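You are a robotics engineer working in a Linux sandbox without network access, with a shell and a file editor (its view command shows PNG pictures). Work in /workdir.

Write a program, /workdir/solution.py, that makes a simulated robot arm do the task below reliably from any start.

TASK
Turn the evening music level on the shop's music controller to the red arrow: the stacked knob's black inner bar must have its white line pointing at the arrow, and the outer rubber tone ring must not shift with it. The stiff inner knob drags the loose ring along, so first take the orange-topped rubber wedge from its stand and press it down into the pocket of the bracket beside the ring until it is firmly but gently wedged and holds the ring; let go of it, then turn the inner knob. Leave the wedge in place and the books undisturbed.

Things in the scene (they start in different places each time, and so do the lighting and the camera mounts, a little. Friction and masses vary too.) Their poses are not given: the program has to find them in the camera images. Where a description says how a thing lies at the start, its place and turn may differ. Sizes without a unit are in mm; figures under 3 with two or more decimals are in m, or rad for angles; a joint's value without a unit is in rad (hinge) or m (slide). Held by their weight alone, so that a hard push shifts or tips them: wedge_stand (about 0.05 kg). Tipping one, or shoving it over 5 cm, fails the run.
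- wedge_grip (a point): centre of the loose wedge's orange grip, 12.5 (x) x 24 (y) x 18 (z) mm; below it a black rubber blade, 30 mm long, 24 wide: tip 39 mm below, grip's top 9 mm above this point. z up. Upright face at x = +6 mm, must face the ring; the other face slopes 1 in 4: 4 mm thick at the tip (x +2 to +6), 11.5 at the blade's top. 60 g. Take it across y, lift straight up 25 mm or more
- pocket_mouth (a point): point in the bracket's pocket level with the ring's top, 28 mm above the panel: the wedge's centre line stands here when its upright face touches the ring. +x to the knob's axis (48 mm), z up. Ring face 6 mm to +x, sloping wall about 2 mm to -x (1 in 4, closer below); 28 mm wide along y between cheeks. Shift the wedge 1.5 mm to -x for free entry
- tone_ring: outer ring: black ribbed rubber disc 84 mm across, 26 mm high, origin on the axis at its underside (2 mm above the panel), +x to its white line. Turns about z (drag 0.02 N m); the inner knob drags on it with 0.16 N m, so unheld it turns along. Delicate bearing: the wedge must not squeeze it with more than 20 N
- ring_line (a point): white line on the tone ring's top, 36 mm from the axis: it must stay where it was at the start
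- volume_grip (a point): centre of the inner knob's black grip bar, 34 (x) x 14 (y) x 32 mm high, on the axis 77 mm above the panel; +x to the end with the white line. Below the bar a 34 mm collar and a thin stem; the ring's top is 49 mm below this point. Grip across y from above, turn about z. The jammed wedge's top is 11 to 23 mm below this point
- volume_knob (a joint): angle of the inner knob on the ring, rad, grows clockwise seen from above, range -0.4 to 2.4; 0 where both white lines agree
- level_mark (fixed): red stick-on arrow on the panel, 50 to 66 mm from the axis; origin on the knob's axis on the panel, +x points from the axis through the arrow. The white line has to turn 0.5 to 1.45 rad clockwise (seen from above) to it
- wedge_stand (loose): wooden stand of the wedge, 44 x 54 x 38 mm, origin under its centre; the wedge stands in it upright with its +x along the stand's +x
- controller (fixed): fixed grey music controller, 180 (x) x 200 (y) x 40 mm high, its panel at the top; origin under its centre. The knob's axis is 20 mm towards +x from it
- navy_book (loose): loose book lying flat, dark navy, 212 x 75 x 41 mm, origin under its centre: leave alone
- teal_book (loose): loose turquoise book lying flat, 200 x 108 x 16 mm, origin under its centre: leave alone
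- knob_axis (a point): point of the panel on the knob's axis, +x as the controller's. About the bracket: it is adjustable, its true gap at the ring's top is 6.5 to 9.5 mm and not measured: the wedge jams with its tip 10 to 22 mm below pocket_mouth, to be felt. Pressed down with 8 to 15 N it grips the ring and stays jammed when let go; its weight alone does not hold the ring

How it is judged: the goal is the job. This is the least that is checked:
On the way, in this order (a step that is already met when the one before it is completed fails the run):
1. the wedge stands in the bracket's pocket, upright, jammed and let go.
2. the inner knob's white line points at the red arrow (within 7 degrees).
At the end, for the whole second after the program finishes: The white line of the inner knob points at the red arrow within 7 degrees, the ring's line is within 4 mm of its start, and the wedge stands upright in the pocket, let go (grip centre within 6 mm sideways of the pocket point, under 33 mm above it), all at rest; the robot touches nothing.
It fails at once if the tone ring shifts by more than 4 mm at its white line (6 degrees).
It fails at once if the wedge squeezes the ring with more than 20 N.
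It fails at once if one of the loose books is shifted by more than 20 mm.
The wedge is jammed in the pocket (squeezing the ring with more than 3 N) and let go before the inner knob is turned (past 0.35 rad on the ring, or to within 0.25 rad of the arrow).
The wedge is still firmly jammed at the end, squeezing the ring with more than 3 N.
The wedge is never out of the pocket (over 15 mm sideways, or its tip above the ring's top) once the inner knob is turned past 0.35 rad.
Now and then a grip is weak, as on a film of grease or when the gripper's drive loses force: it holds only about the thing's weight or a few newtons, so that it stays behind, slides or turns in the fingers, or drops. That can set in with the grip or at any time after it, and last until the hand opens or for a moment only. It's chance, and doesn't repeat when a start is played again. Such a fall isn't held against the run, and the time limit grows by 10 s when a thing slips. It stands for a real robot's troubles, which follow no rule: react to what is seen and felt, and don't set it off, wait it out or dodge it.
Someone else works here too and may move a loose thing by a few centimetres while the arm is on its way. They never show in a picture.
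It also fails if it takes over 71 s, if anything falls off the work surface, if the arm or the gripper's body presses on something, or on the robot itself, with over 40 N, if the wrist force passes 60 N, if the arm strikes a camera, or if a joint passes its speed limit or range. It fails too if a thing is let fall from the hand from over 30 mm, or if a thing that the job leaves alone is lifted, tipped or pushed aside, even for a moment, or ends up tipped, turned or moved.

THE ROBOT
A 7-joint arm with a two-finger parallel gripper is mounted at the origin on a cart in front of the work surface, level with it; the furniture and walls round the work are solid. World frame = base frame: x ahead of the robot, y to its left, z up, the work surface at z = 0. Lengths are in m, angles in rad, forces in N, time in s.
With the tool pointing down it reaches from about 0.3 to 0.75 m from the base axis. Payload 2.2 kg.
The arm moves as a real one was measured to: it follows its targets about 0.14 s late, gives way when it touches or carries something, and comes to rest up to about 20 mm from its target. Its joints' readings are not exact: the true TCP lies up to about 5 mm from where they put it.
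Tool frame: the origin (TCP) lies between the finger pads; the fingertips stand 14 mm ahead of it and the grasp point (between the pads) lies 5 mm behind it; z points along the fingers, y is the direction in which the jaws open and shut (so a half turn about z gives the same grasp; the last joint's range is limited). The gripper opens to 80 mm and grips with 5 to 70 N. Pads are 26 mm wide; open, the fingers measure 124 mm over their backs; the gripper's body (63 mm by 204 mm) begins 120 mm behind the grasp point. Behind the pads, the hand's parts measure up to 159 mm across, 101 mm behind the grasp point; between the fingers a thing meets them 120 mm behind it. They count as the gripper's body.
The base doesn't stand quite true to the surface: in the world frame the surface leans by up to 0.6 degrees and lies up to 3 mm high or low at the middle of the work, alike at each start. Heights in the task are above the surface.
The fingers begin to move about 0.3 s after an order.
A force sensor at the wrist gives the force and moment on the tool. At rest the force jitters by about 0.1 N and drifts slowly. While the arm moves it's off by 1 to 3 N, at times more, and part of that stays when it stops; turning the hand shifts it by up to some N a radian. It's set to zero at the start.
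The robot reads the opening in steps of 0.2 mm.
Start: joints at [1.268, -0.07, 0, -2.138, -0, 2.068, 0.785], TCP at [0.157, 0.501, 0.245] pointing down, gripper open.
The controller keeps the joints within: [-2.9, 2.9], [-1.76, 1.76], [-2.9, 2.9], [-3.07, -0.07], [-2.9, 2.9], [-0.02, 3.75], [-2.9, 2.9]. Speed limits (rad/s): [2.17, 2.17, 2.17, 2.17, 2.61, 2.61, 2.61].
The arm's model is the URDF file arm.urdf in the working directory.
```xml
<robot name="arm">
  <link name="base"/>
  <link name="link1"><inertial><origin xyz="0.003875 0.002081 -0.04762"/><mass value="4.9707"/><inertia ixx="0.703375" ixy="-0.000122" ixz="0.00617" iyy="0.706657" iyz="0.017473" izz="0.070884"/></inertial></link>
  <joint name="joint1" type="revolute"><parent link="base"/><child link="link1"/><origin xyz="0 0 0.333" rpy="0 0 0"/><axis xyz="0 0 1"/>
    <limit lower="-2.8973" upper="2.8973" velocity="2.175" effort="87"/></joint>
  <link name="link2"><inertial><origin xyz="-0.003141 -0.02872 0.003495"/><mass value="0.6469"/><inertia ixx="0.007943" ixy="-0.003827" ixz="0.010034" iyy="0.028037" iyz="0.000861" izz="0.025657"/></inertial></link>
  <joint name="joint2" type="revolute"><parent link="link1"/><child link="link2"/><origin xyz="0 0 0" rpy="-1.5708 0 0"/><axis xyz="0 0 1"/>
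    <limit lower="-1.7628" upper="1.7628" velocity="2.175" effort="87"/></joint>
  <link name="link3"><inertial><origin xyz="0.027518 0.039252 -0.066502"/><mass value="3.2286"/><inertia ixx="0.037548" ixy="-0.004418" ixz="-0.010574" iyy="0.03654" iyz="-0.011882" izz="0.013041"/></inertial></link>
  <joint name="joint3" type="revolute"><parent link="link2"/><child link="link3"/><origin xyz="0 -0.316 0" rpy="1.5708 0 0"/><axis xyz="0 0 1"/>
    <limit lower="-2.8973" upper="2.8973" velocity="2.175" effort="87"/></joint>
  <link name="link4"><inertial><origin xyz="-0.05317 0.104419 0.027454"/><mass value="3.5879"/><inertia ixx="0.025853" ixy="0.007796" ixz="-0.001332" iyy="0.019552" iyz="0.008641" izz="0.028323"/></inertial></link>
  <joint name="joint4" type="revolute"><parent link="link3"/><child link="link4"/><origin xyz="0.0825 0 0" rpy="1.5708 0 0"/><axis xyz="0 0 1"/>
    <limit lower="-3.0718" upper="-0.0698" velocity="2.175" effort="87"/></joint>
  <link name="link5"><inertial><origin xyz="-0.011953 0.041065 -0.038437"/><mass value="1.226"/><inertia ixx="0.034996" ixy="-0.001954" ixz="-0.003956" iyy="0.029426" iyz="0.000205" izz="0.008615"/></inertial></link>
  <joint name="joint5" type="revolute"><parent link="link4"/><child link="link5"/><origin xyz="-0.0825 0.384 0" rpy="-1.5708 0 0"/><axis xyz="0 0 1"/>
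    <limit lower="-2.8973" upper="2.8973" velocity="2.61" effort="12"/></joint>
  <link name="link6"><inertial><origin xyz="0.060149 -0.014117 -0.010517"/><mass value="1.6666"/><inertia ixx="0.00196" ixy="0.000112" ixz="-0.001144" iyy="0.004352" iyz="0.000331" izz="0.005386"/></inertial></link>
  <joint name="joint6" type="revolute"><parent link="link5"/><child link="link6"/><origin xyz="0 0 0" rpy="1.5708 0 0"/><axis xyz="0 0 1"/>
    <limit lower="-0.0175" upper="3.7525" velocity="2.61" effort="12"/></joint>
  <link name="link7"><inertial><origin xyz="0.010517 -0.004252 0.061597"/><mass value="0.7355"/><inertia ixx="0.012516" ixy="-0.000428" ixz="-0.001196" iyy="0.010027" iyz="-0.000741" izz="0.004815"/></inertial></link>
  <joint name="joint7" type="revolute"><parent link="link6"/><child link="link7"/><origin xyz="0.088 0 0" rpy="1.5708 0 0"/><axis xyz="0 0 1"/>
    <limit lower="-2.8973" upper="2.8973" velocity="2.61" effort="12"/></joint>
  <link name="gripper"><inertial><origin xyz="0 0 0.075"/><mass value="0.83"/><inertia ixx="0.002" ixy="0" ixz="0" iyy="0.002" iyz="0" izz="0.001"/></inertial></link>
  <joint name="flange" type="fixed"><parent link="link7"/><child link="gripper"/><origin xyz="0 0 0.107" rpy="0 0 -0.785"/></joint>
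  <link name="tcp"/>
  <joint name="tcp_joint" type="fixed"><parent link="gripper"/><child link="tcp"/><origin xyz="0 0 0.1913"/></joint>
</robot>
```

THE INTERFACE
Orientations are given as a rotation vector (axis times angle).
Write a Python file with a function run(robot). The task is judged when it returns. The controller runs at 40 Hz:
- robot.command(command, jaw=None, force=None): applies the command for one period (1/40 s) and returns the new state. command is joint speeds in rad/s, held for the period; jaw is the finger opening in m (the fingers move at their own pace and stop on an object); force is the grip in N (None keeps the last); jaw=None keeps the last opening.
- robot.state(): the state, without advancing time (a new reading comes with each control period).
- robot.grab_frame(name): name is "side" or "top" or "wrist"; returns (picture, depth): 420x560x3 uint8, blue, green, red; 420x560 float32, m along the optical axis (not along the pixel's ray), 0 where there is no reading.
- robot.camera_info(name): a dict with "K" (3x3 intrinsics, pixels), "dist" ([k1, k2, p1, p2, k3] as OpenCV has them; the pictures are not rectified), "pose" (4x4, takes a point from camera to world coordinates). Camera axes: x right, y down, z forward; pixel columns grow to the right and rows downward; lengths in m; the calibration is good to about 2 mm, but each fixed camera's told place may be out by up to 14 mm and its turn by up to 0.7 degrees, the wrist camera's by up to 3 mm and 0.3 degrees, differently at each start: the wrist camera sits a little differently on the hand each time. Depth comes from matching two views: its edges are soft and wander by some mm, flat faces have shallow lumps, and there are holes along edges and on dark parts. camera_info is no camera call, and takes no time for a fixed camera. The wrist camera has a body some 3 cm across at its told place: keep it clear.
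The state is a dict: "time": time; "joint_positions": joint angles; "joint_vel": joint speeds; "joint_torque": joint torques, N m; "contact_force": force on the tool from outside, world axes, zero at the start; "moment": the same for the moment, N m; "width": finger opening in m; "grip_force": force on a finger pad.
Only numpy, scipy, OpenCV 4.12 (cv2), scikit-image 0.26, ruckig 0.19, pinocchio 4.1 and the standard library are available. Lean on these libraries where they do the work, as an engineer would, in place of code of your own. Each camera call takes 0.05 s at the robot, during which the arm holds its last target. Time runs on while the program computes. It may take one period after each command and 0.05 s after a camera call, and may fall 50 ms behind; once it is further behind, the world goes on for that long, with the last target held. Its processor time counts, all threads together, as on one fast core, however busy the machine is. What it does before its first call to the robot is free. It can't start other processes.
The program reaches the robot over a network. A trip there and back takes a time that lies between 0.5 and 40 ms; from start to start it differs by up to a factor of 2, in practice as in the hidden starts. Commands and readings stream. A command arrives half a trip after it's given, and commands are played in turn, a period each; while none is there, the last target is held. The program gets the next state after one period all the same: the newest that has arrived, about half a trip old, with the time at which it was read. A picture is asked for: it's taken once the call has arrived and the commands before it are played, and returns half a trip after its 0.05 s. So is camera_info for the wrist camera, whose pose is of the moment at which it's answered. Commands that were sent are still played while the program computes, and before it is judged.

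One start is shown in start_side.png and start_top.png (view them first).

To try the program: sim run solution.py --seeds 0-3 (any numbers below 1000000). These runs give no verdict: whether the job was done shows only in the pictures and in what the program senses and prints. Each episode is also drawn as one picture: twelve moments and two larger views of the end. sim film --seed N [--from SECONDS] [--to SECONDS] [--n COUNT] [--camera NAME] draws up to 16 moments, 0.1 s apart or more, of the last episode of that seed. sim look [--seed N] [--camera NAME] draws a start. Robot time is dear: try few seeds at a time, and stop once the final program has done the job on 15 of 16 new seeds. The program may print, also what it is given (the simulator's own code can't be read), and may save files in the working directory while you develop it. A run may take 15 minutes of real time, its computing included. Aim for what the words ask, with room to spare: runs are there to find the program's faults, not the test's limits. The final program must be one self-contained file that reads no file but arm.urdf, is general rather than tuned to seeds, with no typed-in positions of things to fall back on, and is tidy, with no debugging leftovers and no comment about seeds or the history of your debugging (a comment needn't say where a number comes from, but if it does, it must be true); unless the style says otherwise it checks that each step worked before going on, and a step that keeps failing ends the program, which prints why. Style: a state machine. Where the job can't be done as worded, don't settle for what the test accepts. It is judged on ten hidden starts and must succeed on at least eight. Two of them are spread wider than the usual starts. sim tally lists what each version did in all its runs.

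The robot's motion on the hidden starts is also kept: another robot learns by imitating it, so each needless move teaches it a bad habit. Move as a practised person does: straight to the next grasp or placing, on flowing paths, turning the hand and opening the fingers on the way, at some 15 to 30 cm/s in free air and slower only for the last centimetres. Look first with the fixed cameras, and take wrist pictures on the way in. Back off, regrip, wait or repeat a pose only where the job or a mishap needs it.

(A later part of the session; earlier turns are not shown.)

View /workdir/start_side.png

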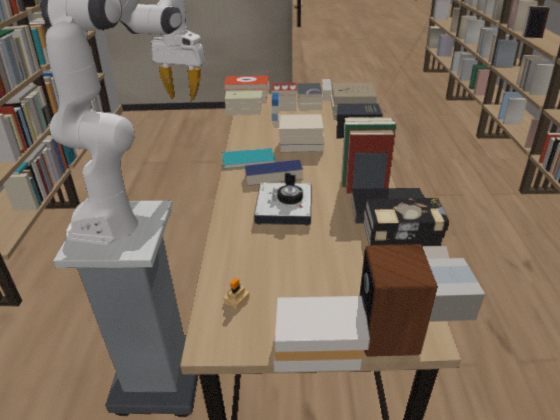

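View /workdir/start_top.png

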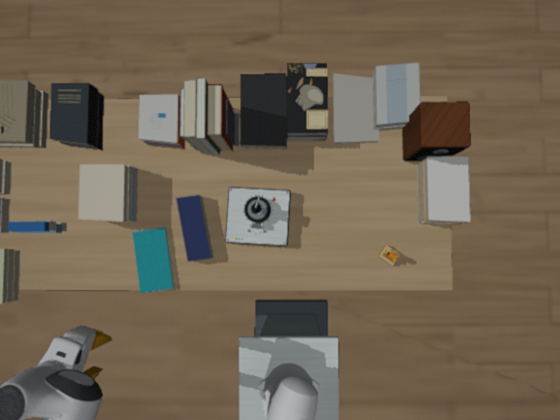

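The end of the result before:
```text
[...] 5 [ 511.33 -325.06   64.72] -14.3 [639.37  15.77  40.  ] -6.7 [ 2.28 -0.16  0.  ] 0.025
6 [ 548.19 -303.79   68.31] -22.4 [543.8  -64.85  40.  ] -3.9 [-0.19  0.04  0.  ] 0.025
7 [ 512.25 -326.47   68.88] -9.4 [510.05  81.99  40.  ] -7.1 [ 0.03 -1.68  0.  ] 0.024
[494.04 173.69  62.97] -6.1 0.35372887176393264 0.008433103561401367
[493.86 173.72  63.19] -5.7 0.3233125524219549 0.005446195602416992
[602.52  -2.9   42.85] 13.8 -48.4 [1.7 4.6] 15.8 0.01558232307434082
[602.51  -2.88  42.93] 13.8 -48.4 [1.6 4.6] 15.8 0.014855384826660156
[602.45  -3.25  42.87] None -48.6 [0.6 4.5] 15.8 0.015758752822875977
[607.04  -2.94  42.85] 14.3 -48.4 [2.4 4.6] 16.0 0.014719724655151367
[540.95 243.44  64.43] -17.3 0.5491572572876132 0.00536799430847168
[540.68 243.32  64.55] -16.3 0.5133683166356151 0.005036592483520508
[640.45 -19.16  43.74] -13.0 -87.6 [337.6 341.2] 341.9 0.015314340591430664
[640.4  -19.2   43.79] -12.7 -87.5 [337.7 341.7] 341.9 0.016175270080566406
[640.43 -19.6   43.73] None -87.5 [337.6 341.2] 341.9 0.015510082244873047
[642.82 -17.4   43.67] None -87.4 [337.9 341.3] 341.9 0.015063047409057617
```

```bash
cd /workdir; cat > p_vis2.py <<'E'
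def find_held_wedge(view):
    """The held wedge's grip centre and pitch, from a view in the hand's frame (z up, x to the camera).

    Seen between the fingers, the grip's top, the orange face's lower edge and the blade's tip are
    three level edges; with the depth on the top they fix the wedge in the plane of the pads."""
    blob = orange_patch(view, np.zeros(3), 30 * MM)
    if blob is None:
        return None
    points = view.points[cv2.erode(np.uint8(blob), np.ones((5, 5), np.uint8)).astype(bool) & (view.depth > 0)]
    if len(points) < 100:
        return None
    top = points[points[:, 2] > np.percentile(points[:, 2], 90) - 1.2 * MM]
    z = np.median(top[:, 2])
    flat = view.on_level(view.rays[blob], z)
    y = np.mean(np.percentile(flat[flat[:, 0] < np.percentile(flat[:, 0], 50), 1], [3, 97]))

    xs = np.arange(-35, 45, 0.1) * MM
    grid = np.stack(np.meshgrid(xs, y + np.arange(-6, 6.1, 1) * MM, [z], indexing="ij"), -1)[:, :, 0]
    red = view.sample(view.picture[..., 2].astype(np.float32), grid).mean(1)
    orange = np.flatnonzero(view.sample(blob.astype(np.float32), grid).mean(1) > 0.5)
    if len(orange) < 80:
        return None
    back, front = orange[0], orange[-1]
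    black = np.median(red[front + 15:front + 45])
    beyond = np.flatnonzero(red[front + 45:] > black + 14)
    if not len(beyond):
        return None
    tip = front + 45 + beyond[0]

    def sharpest(index):
        step = np.diff(red[index - 10:index + 11]) ** 2
        return step @ xs[index - 10:index + 10] / step.sum() + 0.05 * MM

    seen = np.array([xs[back], sharpest(front), sharpest(tip)])
    edges = np.array([GRIP_HALF * [-1, 0, 1], GRIP_HALF * [1, 0, -1], BLADE_EDGE])

    def misfit(p):
        rotation, centre = pin.rpy.rpyToMatrix(0, p[2], 0), np.array([p[0] * MM, y, p[1] * MM])
        shown = view.on_level(edges @ rotation.T + centre - view.eye, z)[:, 0]
        rise = np.median((top - centre) @ rotation[:, 2]) - GRIP_HALF[2]
        return np.r_[(shown - seen) * [0.7, 1, 1], rise] / MM

    fit = least_squares(misfit, [seen[0] / MM + 6, z / MM - 9, 0.0], x_scale=[1, 1, 0.03])
    return np.array([fit.x[0] * MM, y, fit.x[1] * MM]), fit.x[2], fit.fun


E
cat > p_job.py <<'E'
# ---------------------------------------------------------------- the job

GRIP_FORCE = 40.0
PRESS_FORCE = 12.0
WEDGE_OPENING = 48 * MM
BAR_OPENING = 36 * MM
WEDGE_HOLD = 3 * MM  # TCP above the grip's centre: the fingertips stay clear of the bracket
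BAR_HOLD = 83 * MM  # TCP above the panel: the fingertips stay above the collar and the wedge
ENTRY_SHIFT = 1.6 * MM
TRIES = 4


class Job:
    def __init__(self, robot, model):
        self.arm = Arm(robot, model)
        self.top, self.wrist = Camera(robot, "top"), Camera(robot, "wrist")
        self.mount = np.linalg.inv(self.arm.tcp()) @ self.wrist.pose
        self.mount[:3, 3] -= mount_error(self.wrist.grab(self.mount))

    def look(self):
        arm = self.arm
        before = arm.state
        frame = arm.robot.grab_frame("wrist")
        after = arm.robot.state()
        share = np.clip(1 - 0.05 / max(after["time"] - before["time"], 0.05), 0, 1)
        tcp = arm.tcp(before["joint_positions"] + share * (after["joint_positions"] - before["joint_positions"]))
        self.frame, self.tcp = frame, tcp
        return View(self.wrist, *frame, tcp @ self.mount)

    def held(self):
        flip = np.diag([1.0, -1, -1, 1])
        return find_held_wedge(View(self.wrist, *self.frame, flip @ self.mount))

    def go(self):
        arm = self.arm
        view = self.top.grab(self.top.pose)
        heights = work_heights(view)
        grip, yaw = spot_wedge(view, heights)
        axis, pyaw = spot_controller(view, heights)
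        grip[2] = 0.06
        arm.jaw, arm.grip = WEDGE_OPENING, GRIP_FORCE
        arm.move(hand_pose(grip + 0.08 * UP, yaw), speed=0.25)
        arm.run(0.3)
        grip, yaw, r = find_standing_grip(self.look(), grip); LOG('grip', grip, yaw, r)
        arm.move(hand_pose(grip + 0.033 * UP, yaw), least=0.7)
        arm.run(0.15)
        grip, yaw, r = find_standing_grip(self.look(), grip); LOG('grip', grip, yaw, r)
        arm.move(hand_pose(grip + WEDGE_HOLD * UP, yaw), least=0.7)
        arm.run(0.15)
        arm.jaw = 0.0
        arm.wait(0.9)
        self.look(); LOG('held', self.held(), arm.width)
        arm.move(arm.goal + [0, 0, 0.187 - arm.goal[2], 0, 0], least=1.1)
        arm.run(0.55)
        pocket = axis - POCKET_RADIUS * heading(pyaw)
        arm.move(hand_pose(np.r_[pocket[:2], 0.187], pyaw), speed=0.22, least=0.9)
        arm.run(0.2)
        view = self.look()
        axis = find_axis(view, axis); pyaw = find_pocket_yaw(view, axis); arrow = find_arrow(view, axis); bar = find_bar_yaw(view, axis)
        LOG('axis', axis, pyaw, arrow, bar, find_ring_yaw(view, axis))
        def entry(above):
            centre, pitch, r = self.held(); LOG('held', centre, pitch, r)
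            edge = centre + pin.rpy.rpyToMatrix(0, pitch, 0) @ BLADE_EDGE
            goal = axis - (RING_RADIUS + ENTRY_SHIFT) * heading(pyaw) + (RING_TOP + above) * UP
            return hand_pose(goal - pin.rpy.rpyToMatrix(0, -pitch, pyaw) @ edge, pyaw, -pitch)
        arm.move(entry(8 * MM), least=0.9)
        arm.run()
        view = self.look()
        axis = find_axis(view, axis); LOG('axis', axis, find_pocket_yaw(view, axis))
        mouth = entry(0)
        arm.move(mouth + [0, 0, 5 * MM, 0, 0], least=0.35)
        arm.run(0.1)
        arm.tare()
        shifted = False
        speed = 0
        while arm.force[2] < 3:
            depth = mouth[2] - arm.tcp()[2, 3]
            speed = min(speed + 0.1 * DT, 0.02)
            arm.base[2] -= speed * DT
            if depth > 3 * MM and not shifted:
                shifted = True
                arm.move(arm.goal + np.r_[(ENTRY_SHIFT - 0.3 * MM) * heading(pyaw), 0, 0], least=0.35)
            arm.tick()
            LOG('down', depth * 1e3, (arm.measured_pose() - mouth) * 1e3, arm.force)
            if depth > 26 * MM:
                return
        if depth < 6 * MM:
            return
        arm.stop(); arm.soft = True
        for goal, n in ((PRESS_FORCE, 50), (0.5, 30)):
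            for i in range(n):
                f = arm.force
                arm.push[2] -= DT * np.clip(5 * (goal - f[2]), -25, 18)
                arm.push[:2] += DT * 3 * f[:2]
                arm.tick()
                LOG('press', (arm.measured_pose() - mouth) * 1e3, arm.force, arm.push)
            self.look(); LOG('held', self.held())
        arm.jaw = WEDGE_OPENING
        arm.wait(0.55)
        arm.stop(); arm.soft = False; arm.push[:] = 0
        pose = arm.goal; pose[2] = axis[2] + BAR_HOLD + 0.003
        arm.move(pose, least=0.6)
        arm.run(0.1)
        view = self.look()
        g = find_standing_grip(view, pose[:3]); LOG('wedge', g, g[0] - axis)
        axis = find_axis(view, axis); LOG('axis', axis, find_bar_yaw(view, axis), find_ring_yaw(view, axis))
        bar = wrap(bar)
        arm.move(hand_pose(axis + BAR_HOLD * UP, bar), least=0.8)
        arm.run(0.15)
        arm.jaw = 0.0
        arm.wait(0.9)
        arm.tare()
        view = self.look(); LOG('axis', find_axis(view, axis), find_bar_yaw(view, axis), find_ring_yaw(view, axis), arm.width)
        arm.move(hand_pose(axis + BAR_HOLD * UP, bar + wrap(arrow - bar)), least=1.0)
        while arm.time_left > 0:
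            arm.wait(0.1); LOG('turn', (arm.measured_pose() - arm.reference()) * 1e3, arm.force, arm.state['moment'], arm.width)
        view = self.look(); LOG('axis', find_axis(view, axis), find_bar_yaw(view, axis), find_arrow(view, axis), find_ring_yaw(view, axis), arm.width)
        arm.jaw = BAR_OPENING
        arm.wait(0.55)
        arm.move(arm.goal + [0, 0, 0.055, 0, 0], least=0.7)
        arm.run()
        view = self.look(); axis = find_axis(view, axis); LOG('axis', axis, find_bar_yaw(view, axis), find_arrow(view, axis), find_ring_yaw(view, axis), arm.width)


def run(robot):
    Job(robot, pin.buildModelFromUrdf("arm.urdf")).go()
E
cat > p_dev.py <<'E'


import pickle, os, traceback
np.set_printoptions(precision=4, suppress=True, linewidth=200)
REC = dict(states=[], frames=[], log=[], info={})
def LOG(*a):
    REC['log'].append((REC['states'][-1][0]['time'] if REC['states'] else 0, *[np.copy(x) if isinstance(x, np.ndarray) else x for x in a]))
class Rec:
    def __init__(s, r): s.r = r
    def state(s): return s.r.state()
    def camera_info(s, n):
        REC['info'][n] = s.r.camera_info(n); return REC['info'][n]
    def command(s, c, jaw=None, force=None):
        st = s.r.command(c, jaw=jaw, force=force); REC['states'].append((st, c.copy(), jaw)); return st
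    def grab_frame(s, n):
        b = s.r.state(); f = s.r.grab_frame(n); REC['frames'].append((n, f, b, s.r.state())); return f
_run = run
def run(robot):
    try: _run(Rec(robot))
    except Exception: print(traceback.format_exc())
    i = 0
    while True:
        try: f = open(f'd/r{i}.pkl', 'xb'); break
        except FileExistsError: i += 1
    pickle.dump(REC, f); f.close(); print('rec', i)
E
cat > mk.sh <<'E'
cat p_head.py p_arm.py p_vis.py p_vis2.py p_job.py > solution.py; cat solution.py p_dev.py > dev.py
E
cat > show.py <<'E'
import pickle,sys,cv2,numpy as np
np.set_printoptions(precision=4, suppress=True, linewidth=200)
R=pickle.load(open(f'd/r{sys.argv[1]}.pkl','rb'));n=0
for l in R['log']:
    if l[1] in('down','press'):
        n+=1
        if n%3: continue
        print('%.2f'%l[0],*[np.round(x,1) if not isinstance(x,str) else x for x in l[1:]])
    else: print('%.2f'%l[0],*l[1:])
I=[cv2.resize(f[1][0][60:340,140:420],None,fx=1.6,fy=1.6,interpolation=cv2.INTER_CUBIC) for f in R['frames'] if f[0]=='wrist'][1:]
while len(I)%4: I.append(I[0]*0)
cv2.imwrite('pics/a.png',np.vstack([np.hstack(I[i:i+4]) for i in range(0,len(I),4)]))
E
sh mk.sh; sim run dev.py --seeds 0; python3 show.py 0
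```

View /workdir/pics/a.png

```text
seed 0: ran (16.92 s, 0.1 s of it while the program computed)
  peaks (forces smoothed over 0.04 s; joint_speed as a share of its limit): {'wrist_N': 11.65, 'joint_speed': 0.66}
  printed:
    rec 0
seed 0 drawn, picture: /workdir/pics/film_11_0.png
1 run
1.83 grip [0.542  0.244  0.0646] -0.30451521669313486 0.47499235976790777
2.48 grip [0.5422 0.2435 0.0654] -0.31699246627086897 0.5072855617517124
4.01 held (array([-0.0007,  0.0002, -0.0043]), np.float64(0.12224464685173272), array([ 0.1235, -0.1427,  0.0523, -0.0076])) 0.021335999999999997
5.62 axis [ 0.6422 -0.0181  0.0436] -0.23521342772889142 -1.5265771456408417 5.960763266541413 5.966950989928813
5.62 held [-0.0009  0.0002 -0.0043] -0.01764263916812577 [-0.6135  0.6656 -0.2223  0.0417]
6.59 axis [ 0.6419 -0.0188  0.0438] None
6.59 held [-0.0008  0.0001 -0.0043] -0.02087496432381923 [-0.6194  0.665  -0.2167  0.0426]
6.98 down -6.4 [ 0.  -0.1  6.   0.5 -1.4] [-0.  -0.1 -0.1]
7.06 down -5.1 [-0.5 -0.4  4.6  0.2  0.9] [ 0.2 -0.6 -0.3]
7.13 down -3.5 [-0.9 -0.3  2.9  0.2  3.1] [-0.3  0.1 -0.1]
7.21 down -1.7 [-0.6 -0.4  1.1  0.2  2.9] [-0.1  0.1 -0.3]
7.28 down 0.0 [-0.2 -0.4 -0.5  0.2  1.5] [ 0.3 -0.  -0.5]
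7.36 down 1.5 [ 0.  -0.3 -2.   0.1  0.5] [ 0.3 -0.2 -0.5]
7.43 down 2.9 [-0.1 -0.3 -3.3 -0.1  0.4] [-0.  -0.1 -0.3]
7.51 down 4.1 [-0.3 -0.3 -4.5 -0.2  0.5] [ 0.1  0.1 -0.5]
7.58 down 5.3 [-0.2 -0.3 -5.7 -0.2  0.4] [ 0.4 -0.  -0.3]
7.66 down 6.6 [ 0.2 -0.3 -7.2 -0.2 -0.2] [ 0.1 -0.  -0.2]
7.73 down 8.3 [ 0.6 -0.3 -8.9 -0.2 -0.5] [ 0.2  0.2 -0.1]
7.81 down 10.1 [  1.   -0.3 -10.6  -0.3  -1. ] [ 0.6  0.1 -0.4]
7.88 down 11.7 [  1.3  -0.3 -12.1  -0.3  -1.5] [ 0.3 -0.3  1.8]
7.96 press [  1.5  -0.3 -12.4  -0.2  -1.8] [-0.3 -0.1  3.1] [-0.  -0.  -0.9]
8.03 press [  1.5  -0.3 -12.4  -0.2  -1.8] [-0.6 -0.3  3.1] [-0.1 -0.1 -2.2]
8.11 press [  1.5  -0.3 -12.4  -0.2  -1.8] [-0.2 -0.2  2.9] [-0.2 -0.1 -3.6]
8.18 press [  1.4  -0.3 -12.4  -0.2  -1.7] [-0.4 -0.2  3.2] [-0.3 -0.2 -5. ]
8.26 press [  1.4  -0.3 -12.5  -0.2  -1.6] [ 0.  -0.   4.4] [-0.4 -0.2 -6.3]
8.33 press [  1.3  -0.3 -12.5  -0.2  -1.4] [ 0.  -0.2  5.4] [-0.4 -0.2 -7.7]
8.41 press [  1.2  -0.3 -12.6  -0.2  -1.2] [0.3 0.2 6.2] [-0.3 -0.2 -9. ]
8.48 press [  1.2  -0.3 -12.8  -0.2  -1. ] [0.7 0.3 7.3] [ -0.3  -0.2 -10.3]
8.56 press [  1.1  -0.3 -12.9  -0.2  -0.8] [0.9 0.4 8.7] [ -0.1  -0.1 -11.7]
8.63 press [  1.1  -0.3 -13.   -0.2  -0.7] [0.7 0.1 9.5] [  0.1  -0.  -12.8]
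8.71 press [  1.   -0.3 -13.1  -0.2  -0.5] [ 1.1  0.2 10.7] [  0.3   0.  -13.6]
8.78 press [  1.   -0.3 -13.1  -0.2  -0.5] [ 1.1  0.4 11.1] [  0.5   0.1 -14. ]
8.86 press [  1.   -0.3 -13.1  -0.2  -0.4] [ 0.9  0.2 11.4] [  0.8   0.1 -14.3]
8.93 press [  1.   -0.3 -13.1  -0.2  -0.4] [ 0.8  0.2 11.6] [  1.    0.2 -14.5]
9.01 press [  1.   -0.3 -13.1  -0.2  -0.4] [ 0.8  0.3 11.8] [  1.2   0.2 -14.6]
9.08 press [  1.   -0.3 -13.1  -0.2  -0.4] [ 0.8  0.4 11.7] [  1.4   0.3 -14.7]
9.16 press [  1.   -0.3 -13.2  -0.2  -0.5] [ 0.9  0.3 11.5] [  1.6   0.4 -14.8]
9.16 held (array([-0.0078,  0.0003, -0.0199]), np.float64(-0.9342891806291154), array([ 0.1012,  1.0625, -0.8459, -0.3895]))
9.30 press [  1.1  -0.3 -13.2  -0.2  -0.7] [ 0.4  0.2 12.4] [  1.7   0.5 -13. ]
9.38 press [  1.2  -0.3 -13.2  -0.2  -1. ] [ 0.1  0.1 12.1] [  1.8   0.5 -11.1]
9.45 press [  1.3  -0.3 -13.2  -0.2  -1.2] [-0.4  0.  11.1] [ 1.8  0.5 -9.2]
9.53 press [  1.4  -0.3 -13.1  -0.2  -1.3] [-0.7 -0.1  9.5] [ 1.7  0.5 -7.3]
9.60 press [  1.4  -0.3 -13.   -0.2  -1.5] [-0.8 -0.2  8.2] [ 1.5  0.4 -5.5]
9.68 press [  1.5  -0.3 -13.   -0.2  -1.6] [-1.2 -0.6  6.9] [ 1.3  0.4 -3.6]
9.75 press [  1.6  -0.3 -12.9  -0.2  -1.8] [-1.4 -0.5  5.4] [ 1.   0.3 -1.7]
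9.82 press [  1.7  -0.3 -12.9  -0.2  -1.9] [-1.4 -0.5  4.1] [ 0.7  0.2 -0. ]
9.90 press [  1.7  -0.3 -12.8  -0.2  -2. ] [-1.5 -0.5  3. ] [0.4 0.  1.3]
9.97 press [  1.7  -0.3 -12.8  -0.2  -2.1] [-1.3 -0.7  2.1] [ 0.1 -0.1  2.1]
9.97 held (array([-0.0122,  0.0002, -0.0282]), np.float64(-0.9565544706819366), array([-0.0029,  0.0152, -0.0102, -0.0038]))
11.09 wedge (array([ 0.5958, -0.0073,  0.0976]), np.float64(-0.2383657803702519), np.float64(0.7512223366663093)) [-0.0461  0.0115  0.0538]
11.09 axis [ 0.6418 -0.0188  0.0434] 5.959125057973548 5.9658133605859325
12.71 axis [ 0.642  -0.0191  0.0437] 5.948531907735366 5.961711282031422 0.011928
12.88 turn [-0.2078 -0.8467 -0.297   3.8615  1.216 ] [-0.0133 -0.8055 -0.3247] [-0.4345 -0.2989 -0.0902] 0.011928
12.97 turn [-0.2075 -0.8434 -0.2969 19.2871  1.2137] [ 0.0719 -1.3245 -0.2696] [-0.4578 -0.2915  0.0403] 0.011928
13.07 turn [-0.2025 -0.8242 -0.2952 35.1241  1.1956] [ 0.4022 -0.8816 -0.4638] [-0.2467 -0.3493  0.057 ] 0.011928
13.18 turn [-0.1511 -0.6782 -0.2821 45.9941  1.0699] [ 0.3848 -1.5091 -0.6836] [-0.3208 -0.3725  0.0575] 0.011928
13.28 turn [-0.0689 -0.5005 -0.2591 53.0875  0.8841] [ 0.0456 -1.8131 -1.873 ] [-0.3348 -0.4633  0.0524] 0.011928
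13.38 turn [ 0.0494 -0.3089 -0.2263 56.1447  0.6577] [ 0.7546 -2.5376 -2.6485] [-0.2979 -0.6328  0.0536] 0.011928
13.47 turn [ 0.1942 -0.1253 -0.2169 54.2036  0.4295] [-0.114  -2.9562 -2.5158] [-0.2805 -0.8336  0.0449] 0.011928
13.57 turn [ 0.3509  0.0356 -0.1971 47.3162  0.267 ] [ 0.3947 -3.993  -4.5745] [-0.3052 -1.1096  0.0348] 0.011928
13.68 turn [ 0.5268  0.1363 -0.185  36.3039  0.2043] [ 0.357  -4.4159 -5.0513] [-0.2892 -1.3189  0.0378] 0.011928
13.78 turn [ 0.6729  0.1877 -0.1905 22.6782  0.2949] [ 0.0284 -4.8103 -4.7972] [-0.2672 -1.4767  0.0331] 0.011928
13.88 turn [ 0.7866  0.2109 -0.193   9.4322  0.4294] [-0.266  -4.8141 -5.3283] [-0.2459 -1.5718  0.0376] 0.011928
13.97 turn [ 0.8514  0.2107 -0.1854 -0.3982  0.5183] [-0.6429 -5.0182 -5.0722] [-0.2643 -1.6638  0.0275] 0.011928
14.07 turn [ 0.8607  0.2105 -0.189  -4.2908  0.5541] [ 0.0813 -4.8399 -5.7317] [-0.2567 -1.7151  0.0363] 0.011928
14.18 turn [ 0.8619  0.2205 -0.1874 -4.0956  0.5541] [ 0.071  -4.8652 -5.7626] [-0.2975 -1.7199  0.0372] 0.011928
14.18 axis [ 0.6435 -0.0187  0.0437] 4.752403600795935 -1.4980051362805946 5.048483671204464 0.011928
15.49 axis [ 0.6441 -0.0187  0.0435] 4.758837732520215 -1.5255654037253592 5.002674731492668 0.035952
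```

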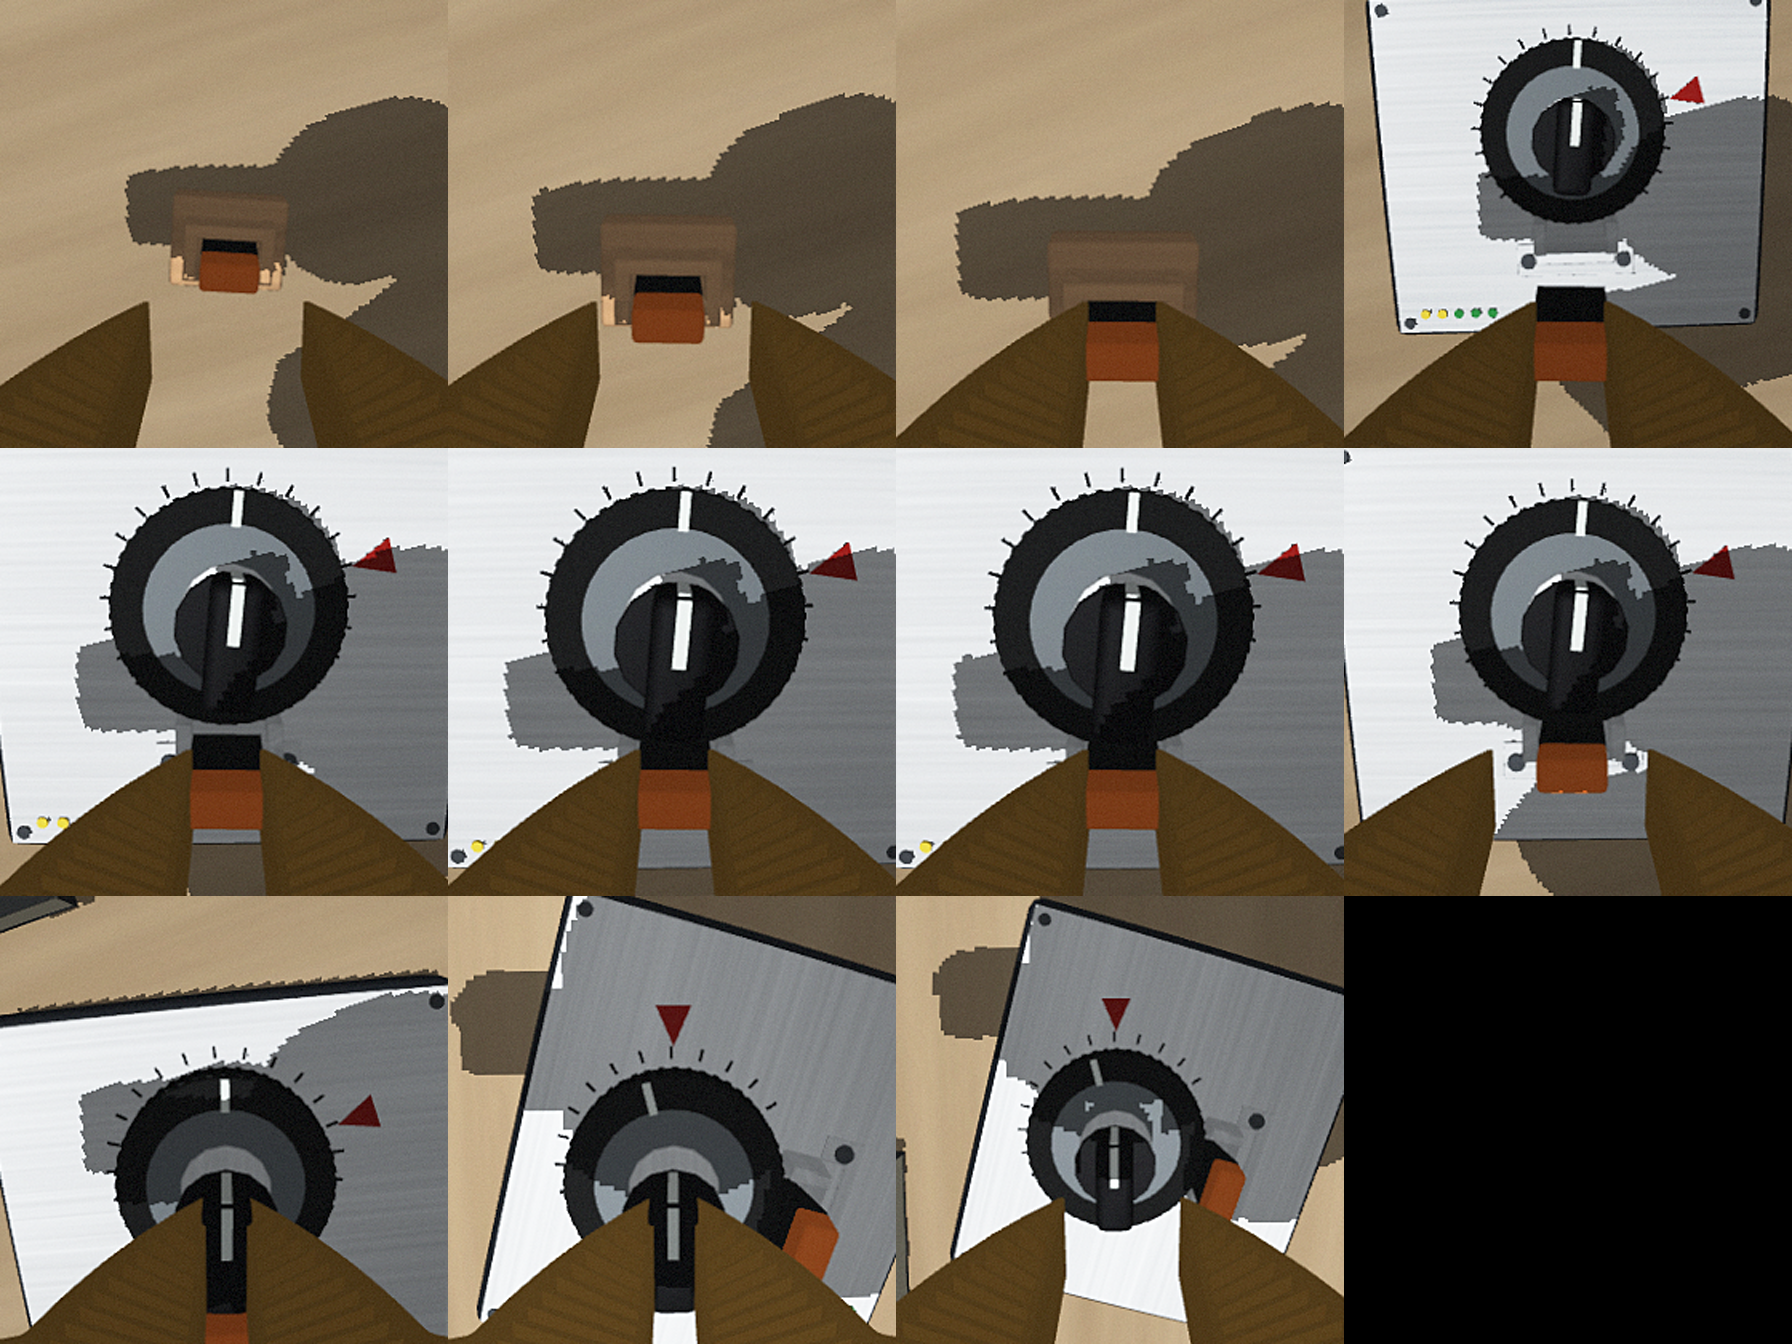

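```bash
cd /workdir; cat > t2.py <<'E'
exec(open('t1.py').read().split("if __name__")[0]+open('p_vis2.py').read())
import sys
def load(i):
    R_=pickle.load(open(f'd/r{i}.pkl','rb'));ci=R_['info']['wrist'];fr=[f for f in R_['frames'] if f[0]=='wrist']
    cam=Camera(R(ci),'');mount=np.linalg.inv(fk(fr[0][2]['joint_positions']))@ci['pose'];mount[:3,3]-=mount_error(View(cam,*fr[0][1],mount))
    def view(k,hand=False):
        f=fr[k];return View(cam,*f[1],(np.diag([1.,-1,-1,1]) if hand else fk((f[2]['joint_positions']+f[3]['joint_positions'])/2))@mount)
    return R_,fr,view
def plane(P):
    A=np.c_[P[:,:2]-P[:,:2].mean(0),np.ones(len(P))];x=np.linalg.lstsq(A,P[:,2],rcond=None)[0]
    for _ in range(2):
        k=abs(A@x-P[:,2])<.001;x=np.linalg.lstsq(A[k],P[k,2],rcond=None)[0]
    return x
if __name__=='__main__':
  R_,fr,view=load(0);a=np.array([.642,-.0188,.0438])
  for k in range(4,12):
    v=view(k);a=find_axis(v,a);g=find_standing_grip(v,a+[-.048,0,.05])
    P=v.points[(v.distance(a)<.11)&(v.distance(a)>.05)&(abs(v.height-a[2])<.003)]
    print(k,a*1e3,plane(P)*1e3,g and ((g[0]-a)@pin.rpy.rpyToMatrix(0,0,-.235)*1e3,g[1:]))
  for s,c,j in R_['states']:
    if 9.9<s['time']<10.9 or 11.9<s['time']<13.3: print('%.2f'%s['time'],fk(s['joint_positions'])[:3,3]*1e3,'%.3f'%s['joint_positions'][6],s['contact_force'],s['moment'],'%.1f %.1f'%(s['width']*1e3,s['grip_force']))
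  v=view(5,True);cv2.imwrite('pics/a.png',cv2.resize(v.picture[220:310,240:330],None,fx=9,fy=9,interpolation=cv2.INTER_NEAREST))
  for r in range(236,302,2): print(r,v.picture[r,282],np.nanmean(v.points[r,276:288],0)*1e3)
E
python3 t2.py
```

View /workdir/pics/film_11_0.png

```text
4 [642.57 -19.72  43.43] [-0.49  9.81 43.32] None
5 [642.01 -18.76  44.09] [ 0.9  10.   43.93] (array([-48.84,   0.02,  73.36]), (np.float64(-0.21458908058404447), np.float64(0.9514140966680873)))
6 [641.45 -18.84  43.44] [-0.62  9.87 43.27] (array([-47.8 ,   0.05,  54.26]), (np.float64(-0.2310029481984177), np.float64(0.9539589618455331)))
7 [641.86 -18.84  43.78] [ 0.12  9.92 43.62] (array([-47.59,   0.06,  54.3 ]), (np.float64(-0.23026834963842546), np.float64(0.943669481159618)))
8 [641.7  -18.81  44.17] [-0.1   9.79 44.  ] (array([-47.45,   0.44,  54.25]), (np.float64(-0.23834726264473893), np.float64(0.7511505118631879)))
9 [641.98 -19.08  43.72] [ 0.57  9.5  43.51] (array([-31.78,   2.28,  67.46]), (np.float64(1.2477753603062496), np.float64(1.1461244680351372)))
10 [643.49 -18.67  43.69] [ 4.63  5.68 43.3 ] (array([-46.21,  -7.01,  54.19]), (np.float64(0.16057892973594656), np.float64(1.8335018678644819)))
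11 [643.89 -18.69  43.02] [ 3.5   5.55 42.75] (array([-47.51,  -3.05,  54.18]), (np.float64(-0.1819115483128666), np.float64(1.1823636660229992)))
9.93 [596.27  -7.82 102.29] 1.003 [ 3.94 -7.5   1.7 ] [-0.31  0.32 -0.02] 21.3 40.0
9.95 [596.28  -7.83 102.3 ] 1.003 [ 3.71 -7.45  1.69] [-0.32  0.3  -0.02] 21.3 40.0
9.97 [596.28  -7.82 102.31] 1.003 [ 3.58 -7.53  1.29] [-0.33  0.28 -0.03] 21.3 40.0
10.07 [596.29  -7.83 102.32] 1.003 [ 3.71 -7.79  1.06] [-0.33  0.28 -0.02] 21.3 40.0
10.09 [596.29  -7.83 102.32] 1.003 [ 3.58 -7.61  1.04] [-0.34  0.26 -0.03] 21.3 40.0
10.12 [596.29  -7.83 102.32] 1.003 [ 3.99 -7.71  0.97] [-0.33  0.26 -0.03] 21.3 40.0
10.14 [596.29  -7.83 102.32] 1.003 [ 3.49 -7.48  0.96] [-0.33  0.26 -0.03] 21.3 40.0
10.17 [596.29  -7.82 102.33] 1.003 [ 3.43 -7.55  1.02] [-0.33  0.27 -0.02] 21.3 40.0
10.19 [596.29  -7.83 102.32] 1.003 [ 3.99 -7.35  1.05] [-0.33  0.27 -0.02] 21.3 40.0
10.22 [596.29  -7.83 102.32] 1.003 [ 3.66 -7.67  0.89] [-0.33  0.27 -0.02] 21.3 40.0
10.24 [596.29  -7.82 102.32] 1.003 [ 3.82 -7.67  1.09] [-0.33  0.27 -0.02] 21.3 40.0
10.27 [596.29  -7.82 102.32] 1.003 [ 3.74 -7.32  0.72] [-0.33  0.27 -0.02] 21.3 40.0
10.29 [596.29  -7.83 102.32] 1.003 [ 3.73 -7.79  0.84] [-0.33  0.27 -0.02] 21.3 40.0
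10.32 [596.29  -7.82 102.32] 1.003 [ 3.62 -7.73  0.81] [-0.33  0.27 -0.03] 21.3 40.0
10.34 [596.29  -7.82 102.32] 1.003 [ 3.78 -7.59  0.83] [-0.33  0.26 -0.02] 21.3 40.0
10.37 [596.29  -7.82 102.32] 1.003 [ 3.49 -7.46  0.99] [-0.3   0.26 -0.03] 21.5 29.4
10.39 [596.3   -7.82 102.33] 1.003 [ 5.32 -7.11 -0.08] [-0.22 -0.21 -0.05] 22.7 6.0
10.42 [596.36  -7.83 102.39] 1.003 [ 4.91 -7.09  0.27] [-0.19 -0.21 -0.07] 24.2 0.1
10.44 [596.47  -7.83 102.47] 1.003 [ 4.92 -6.66  0.08] [-0.16 -0.18 -0.07] 26.2 0.0
10.47 [596.57  -7.83 102.56] 1.003 [ 5.26 -6.64  0.11] [-0.15 -0.18 -0.07] 28.2 0.0
10.49 [596.68  -7.83 102.65] 1.003 [ 4.97 -7.16 -0.25] [-0.14 -0.19 -0.08] 30.6 0.0
10.52 [596.78  -7.83 102.73] 1.003 [ 5.09 -6.8  -0.1 ] [-0.14 -0.2  -0.07] 32.9 0.0
10.54 [596.87  -7.83 102.81] 1.003 [ 5.31 -6.88 -0.03] [-0.15 -0.2  -0.08] 35.4 0.0
10.57 [596.95  -7.84 102.87] 1.003 [ 4.95 -7.14 -0.08] [-0.15 -0.2  -0.08] 37.8 0.0
10.59 [597.01  -7.84 102.93] 1.003 [ 5.28 -6.79  0.18] [-0.15 -0.2  -0.08] 40.3 0.0
10.62 [597.07  -7.84 102.97] 1.003 [ 5.07 -6.92  0.13] [-0.15 -0.2  -0.07] 42.8 0.0
10.64 [597.09  -7.84 102.99] 1.003 [ 5.04 -7.16 -0.11] [-0.15 -0.21 -0.07] 45.0 0.0
10.67 [597.1   -7.83 102.99] 1.003 [ 5.24 -6.84  0.05] [-0.14 -0.2  -0.08] 46.2 0.0
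10.69 [597.09  -7.83 102.99] 1.003 [ 4.95 -6.81  0.  ] [-0.14 -0.17 -0.07] 46.9 0.0
10.72 [597.13  -7.84 103.06] 1.003 [ 5.05 -6.97 -0.2 ] [-0.16 -0.18 -0.07] 47.4 0.0
10.74 [597.23  -7.84 103.26] 1.003 [ 5.07 -7.22 -0.62] [-0.14 -0.18 -0.07] 47.5 0.0
10.77 [597.47  -7.84 103.72] 1.003 [ 4.65 -6.97 -0.58] [-0.15 -0.18 -0.07] 47.7 0.0
10.79 [597.76  -7.85 104.46] 1.003 [ 4.41 -7.47 -0.89] [-0.15 -0.2  -0.07] 47.9 0.0
10.82 [598.04  -7.85 105.53] 1.003 [ 4.85 -7.41 -1.06] [-0.15 -0.21 -0.07] 47.9 0.0
10.84 [598.26  -7.85 106.93] 1.003 [ 5.07 -7.19 -1.48] [-0.15 -0.2  -0.07] 47.9 0.0
10.87 [598.43  -7.85 108.67] 1.003 [ 4.7  -7.29 -1.08] [-0.15 -0.2  -0.06] 48.0 0.0
10.89 [598.56  -7.84 110.71] 1.003 [ 5.48 -7.33 -0.68] [-0.15 -0.2  -0.07] 48.0 0.0
11.91 [643.25 -18.01 124.88] 1.076 [ 6.03 -7.84  0.15] [-0.18 -0.3  -0.09] 48.0 0.0
11.93 [643.45 -18.02 124.69] 1.076 [ 6.34 -7.51 -0.29] [-0.15 -0.3  -0.08] 48.0 0.0
11.96 [643.4  -18.01 124.62] 1.076 [ 4.52 -7.36 -0.5 ] [-0.14  0.   -0.09] 48.0 0.0
11.98 [643.4  -18.02 124.67] 1.076 [ 5.28 -7.53  0.07] [-0.16 -0.16 -0.09] 48.0 0.0
12.01 [643.4  -18.01 124.75] 1.076 [ 5.34 -7.74 -0.38] [-0.15 -0.21 -0.08] 48.0 0.0
12.03 [643.4  -18.01 124.85] 1.076 [ 5.29 -7.68 -0.26] [-0.16 -0.21 -0.07] 48.0 0.0
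12.06 [643.38 -18.01 124.97] 1.076 [ 5.37 -7.41 -0.16] [-0.18 -0.19 -0.08] 48.0 0.0
12.08 [643.34 -18.01 125.09] 1.076 [ 5.1  -7.55 -0.01] [-0.17 -0.17 -0.08] 48.0 0.0
12.11 [643.28 -18.01 125.22] 1.076 [ 5.25 -7.51 -0.09] [-0.15 -0.18 -0.08] 48.0 0.0
12.13 [643.2  -18.01 125.35] 1.076 [ 5.  -7.6 -0.3] [-0.17 -0.18 -0.09] 47.9 0.0
12.16 [643.1  -18.   125.48] 1.076 [ 5.07 -7.22 -0.18] [-0.16 -0.17 -0.09] 46.9 0.0
12.18 [643.   -18.   125.61] 1.076 [ 5.1  -7.29 -0.06] [-0.15 -0.17 -0.08] 45.2 0.0
12.21 [642.89 -18.   125.73] 1.076 [ 4.8  -7.62  0.15] [-0.17 -0.17 -0.09] 43.3 0.0
12.23 [642.77 -18.   125.84] 1.076 [ 5.04 -7.29  0.01] [-0.17 -0.17 -0.08] 41.0 0.0
12.26 [642.66 -17.99 125.93] 1.076 [ 5.12 -7.14 -0.04] [-0.16 -0.17 -0.08] 38.8 0.0
12.28 [642.55 -17.99 126.02] 1.076 [ 4.99 -7.46 -0.16] [-0.16 -0.16 -0.08] 36.3 0.0
12.31 [642.45 -17.99 126.09] 1.076 [ 4.79 -7.43  0.07] [-0.16 -0.16 -0.08] 33.9 0.0
12.33 [642.37 -17.98 126.15] 1.076 [ 5.16 -7.11  0.26] [-0.16 -0.16 -0.08] 31.4 0.0
12.36 [642.29 -17.98 126.19] 1.076 [ 5.11 -7.41 -0.25] [-0.16 -0.16 -0.08] 29.1 0.0
12.38 [642.22 -17.98 126.22] 1.076 [ 4.85 -7.1   0.08] [-0.17 -0.16 -0.07] 26.5 0.0
12.41 [642.17 -17.98 126.23] 1.076 [ 4.62 -7.24 -0.13] [-0.16 -0.16 -0.07] 24.0 0.0
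12.43 [642.14 -17.98 126.21] 1.076 [ 4.74 -7.19  0.03] [-0.16 -0.16 -0.08] 21.5 0.0
12.46 [642.12 -17.98 126.2 ] 1.076 [ 4.76 -7.29 -0.16] [-0.17 -0.16 -0.08] 19.0 0.0
12.48 [642.1  -18.   126.18] 1.076 [  3.68 -10.27   0.82] [-1.33  0.24 -0.05] 16.5 2.4
12.51 [641.95 -19.02 126.13] 1.076 [  1.86 -11.21   1.42] [-1.74  0.81 -0.06] 14.1 3.2
12.53 [641.66 -20.02 126.04] 1.076 [ 3.83 -4.83  2.46] [ 0.99  0.09 -0.18] 11.9 38.9
12.56 [641.57 -20.03 126.11] 1.076 [ 5.3  -4.82 -2.16] [ 0.77 -0.38 -0.17] 11.9 40.0
12.58 [641.59 -19.65 126.09] 1.076 [ 5.68 -8.42 -0.29] [-0.68 -0.36 -0.12] 11.9 40.0
12.61 [641.61 -19.59 126.1 ] 1.077 [ 5.21 -8.87 -0.95] [-0.58 -0.3  -0.13] 11.9 40.0
12.63 [641.61 -19.66 126.1 ] 1.077 [ 5.18 -8.18 -0.38] [-0.32 -0.31 -0.12] 11.9 40.0
12.66 [641.61 -19.66 126.1 ] 1.077 [ 5.57 -8.33 -0.31] [-0.53 -0.29 -0.13] 11.9 40.0
12.68 [641.61 -19.66 126.1 ] 1.077 [ 5.32 -8.33 -0.98] [-0.39 -0.3  -0.12] 11.9 40.0
12.71 [641.61 -19.65 126.1 ] 1.077 [ 5.4  -8.43 -0.62] [-0.46 -0.3  -0.13] 11.9 40.0
12.80 [641.61 -19.66 126.1 ] 1.077 [ 5.3  -8.21 -0.57] [-0.4  -0.3  -0.12] 11.9 40.0
12.82 [641.61 -19.66 126.1 ] 1.077 [ 5.39 -8.37 -0.75] [-0.45 -0.3  -0.13] 11.9 40.0
12.85 [641.61 -19.65 126.1 ] 1.077 [ 5.18 -8.45 -0.76] [-0.43 -0.3  -0.12] 11.9 40.0
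12.88 [641.61 -19.66 126.1 ] 1.077 [ 5.17 -8.21 -0.7 ] [-0.43 -0.3  -0.09] 11.9 40.0
12.90 [641.61 -19.66 126.1 ] 1.078 [ 5.33 -8.3  -0.66] [-0.47 -0.29 -0.05] 11.9 40.0
12.93 [641.61 -19.66 126.1 ] 1.080 [ 5.25 -8.75 -0.86] [-0.47 -0.29 -0.01] 11.9 40.0
12.95 [641.61 -19.66 126.1 ] 1.083 [ 5.05 -8.93 -0.73] [-0.51 -0.28  0.03] 11.9 40.0
12.97 [641.61 -19.66 126.1 ] 1.089 [ 5.47 -8.78 -0.62] [-0.46 -0.29  0.04] 11.9 40.0
13.00 [641.61 -19.66 126.1 ] 1.096 [ 5.44 -8.89 -0.78] [-0.41 -0.32  0.05] 11.9 40.0
13.03 [641.61 -19.66 126.1 ] 1.107 [ 5.37 -9.08 -0.88] [-0.36 -0.3   0.05] 11.9 40.0
13.05 [641.61 -19.66 126.1 ] 1.120 [ 5.36 -8.61 -0.69] [-0.29 -0.33  0.05] 11.9 40.0
13.07 [641.61 -19.64 126.1 ] 1.135 [ 5.82 -8.21 -1.04] [-0.25 -0.35  0.06] 11.9 40.0
13.10 [641.63 -19.6  126.1 ] 1.154 [ 5.47 -8.1  -1.35] [-0.3  -0.33  0.05] 11.9 40.0
13.12 [641.64 -19.57 126.1 ] 1.175 [ 5.12 -8.84 -0.5 ] [-0.32 -0.35  0.06] 11.9 40.0
13.15 [641.65 -19.53 126.11] 1.199 [ 5.84 -9.15 -1.23] [-0.3  -0.37  0.06] 11.9 40.0
13.18 [641.67 -19.49 126.11] 1.225 [ 5.31 -8.92 -0.94] [-0.32 -0.37  0.06] 11.9 40.0
13.20 [641.68 -19.45 126.12] 1.254 [ 5.25 -9.15 -0.99] [-0.35 -0.39  0.06] 11.9 40.0
13.22 [641.7  -19.41 126.12] 1.285 [ 5.06 -9.71 -1.55] [-0.33 -0.41  0.05] 11.9 40.0
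13.25 [641.72 -19.36 126.13] 1.318 [ 5.41 -9.35 -1.75] [-0.32 -0.43  0.05] 11.9 40.0
13.28 [641.75 -19.31 126.14] 1.352 [ 5.06 -9.33 -2.81] [-0.33 -0.46  0.05] 11.9 40.0
236 [108 108 106] [  3.16   0.15 -56.82]
238 [85 85 82] [  5.28  -0.05 -46.82]
240 [13  9 10] [  6.49  -0.54 -39.78]
242 [10 12 17] [  6.2   -0.07 -37.2 ]
244 [16 11 13] [  5.94  -0.02 -34.64]
246 [17 14 12] [  5.87   0.1  -31.6 ]
248 [18 18 18] [  5.66   0.09 -29.03]
250 [4 7 6] [  5.63   0.08 -26.06]
252 [17 13 14] [  5.54   0.08 -23.32]
254 [14 15 15] [  5.29   0.07 -21.07]
256 [15 15 13] [  5.39   0.07 -17.97]
258 [18 20 15] [  5.2    0.06 -15.71]
260 [16 11  2] [  4.98   0.12 -13.56]
262 [ 18  53 113] [  4.96   0.05 -10.96]
264 [ 14  46 106] [ 5.16  0.04 -7.92]
266 [ 24  53 108] [ 5.34  0.04 -4.99]
268 [ 26  57 112] [ 5.38  0.03 -2.46]
270 [ 16  49 105] [ 5.39  0.02 -0.07]
272 [ 20  52 108] [5.21 0.02 1.82]
274 [ 27  56 113] [4.84 0.02 3.26]
276 [ 21  58 118] [4.25 0.02 4.17]
278 [ 17  53 118] [3.54 0.01 4.81]
280 [ 29  60 122] [2.53 0.02 4.79]
282 [ 19  52 117] [1.55 0.02 4.82]
284 [ 20  57 120] [0.67 0.02 5.09]
286 [ 27  60 123] [-0.51  0.02  4.74]
288 [ 13  52 116] [-1.6   0.02  4.56]
290 [ 19  54 119] [-2.65  0.02  4.5 ]
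292 [ 20  55 120] [-3.67  0.02  4.5 ]
294 [ 20  54 117] [-4.62  0.02  4.66]
296 [ 13  51 113] [-6.65  0.02  2.68]
298 [ 58  81 108] [nan nan nan]
300 [117 113 110] [-48.63   1.24 -73.66]
/workdir/t2.py:23: RuntimeWarning: Mean of empty slice
  for r in range(236,302,2): print(r,v.picture[r,282],np.nanmean(v.points[r,276:288],0)*1e3)
```

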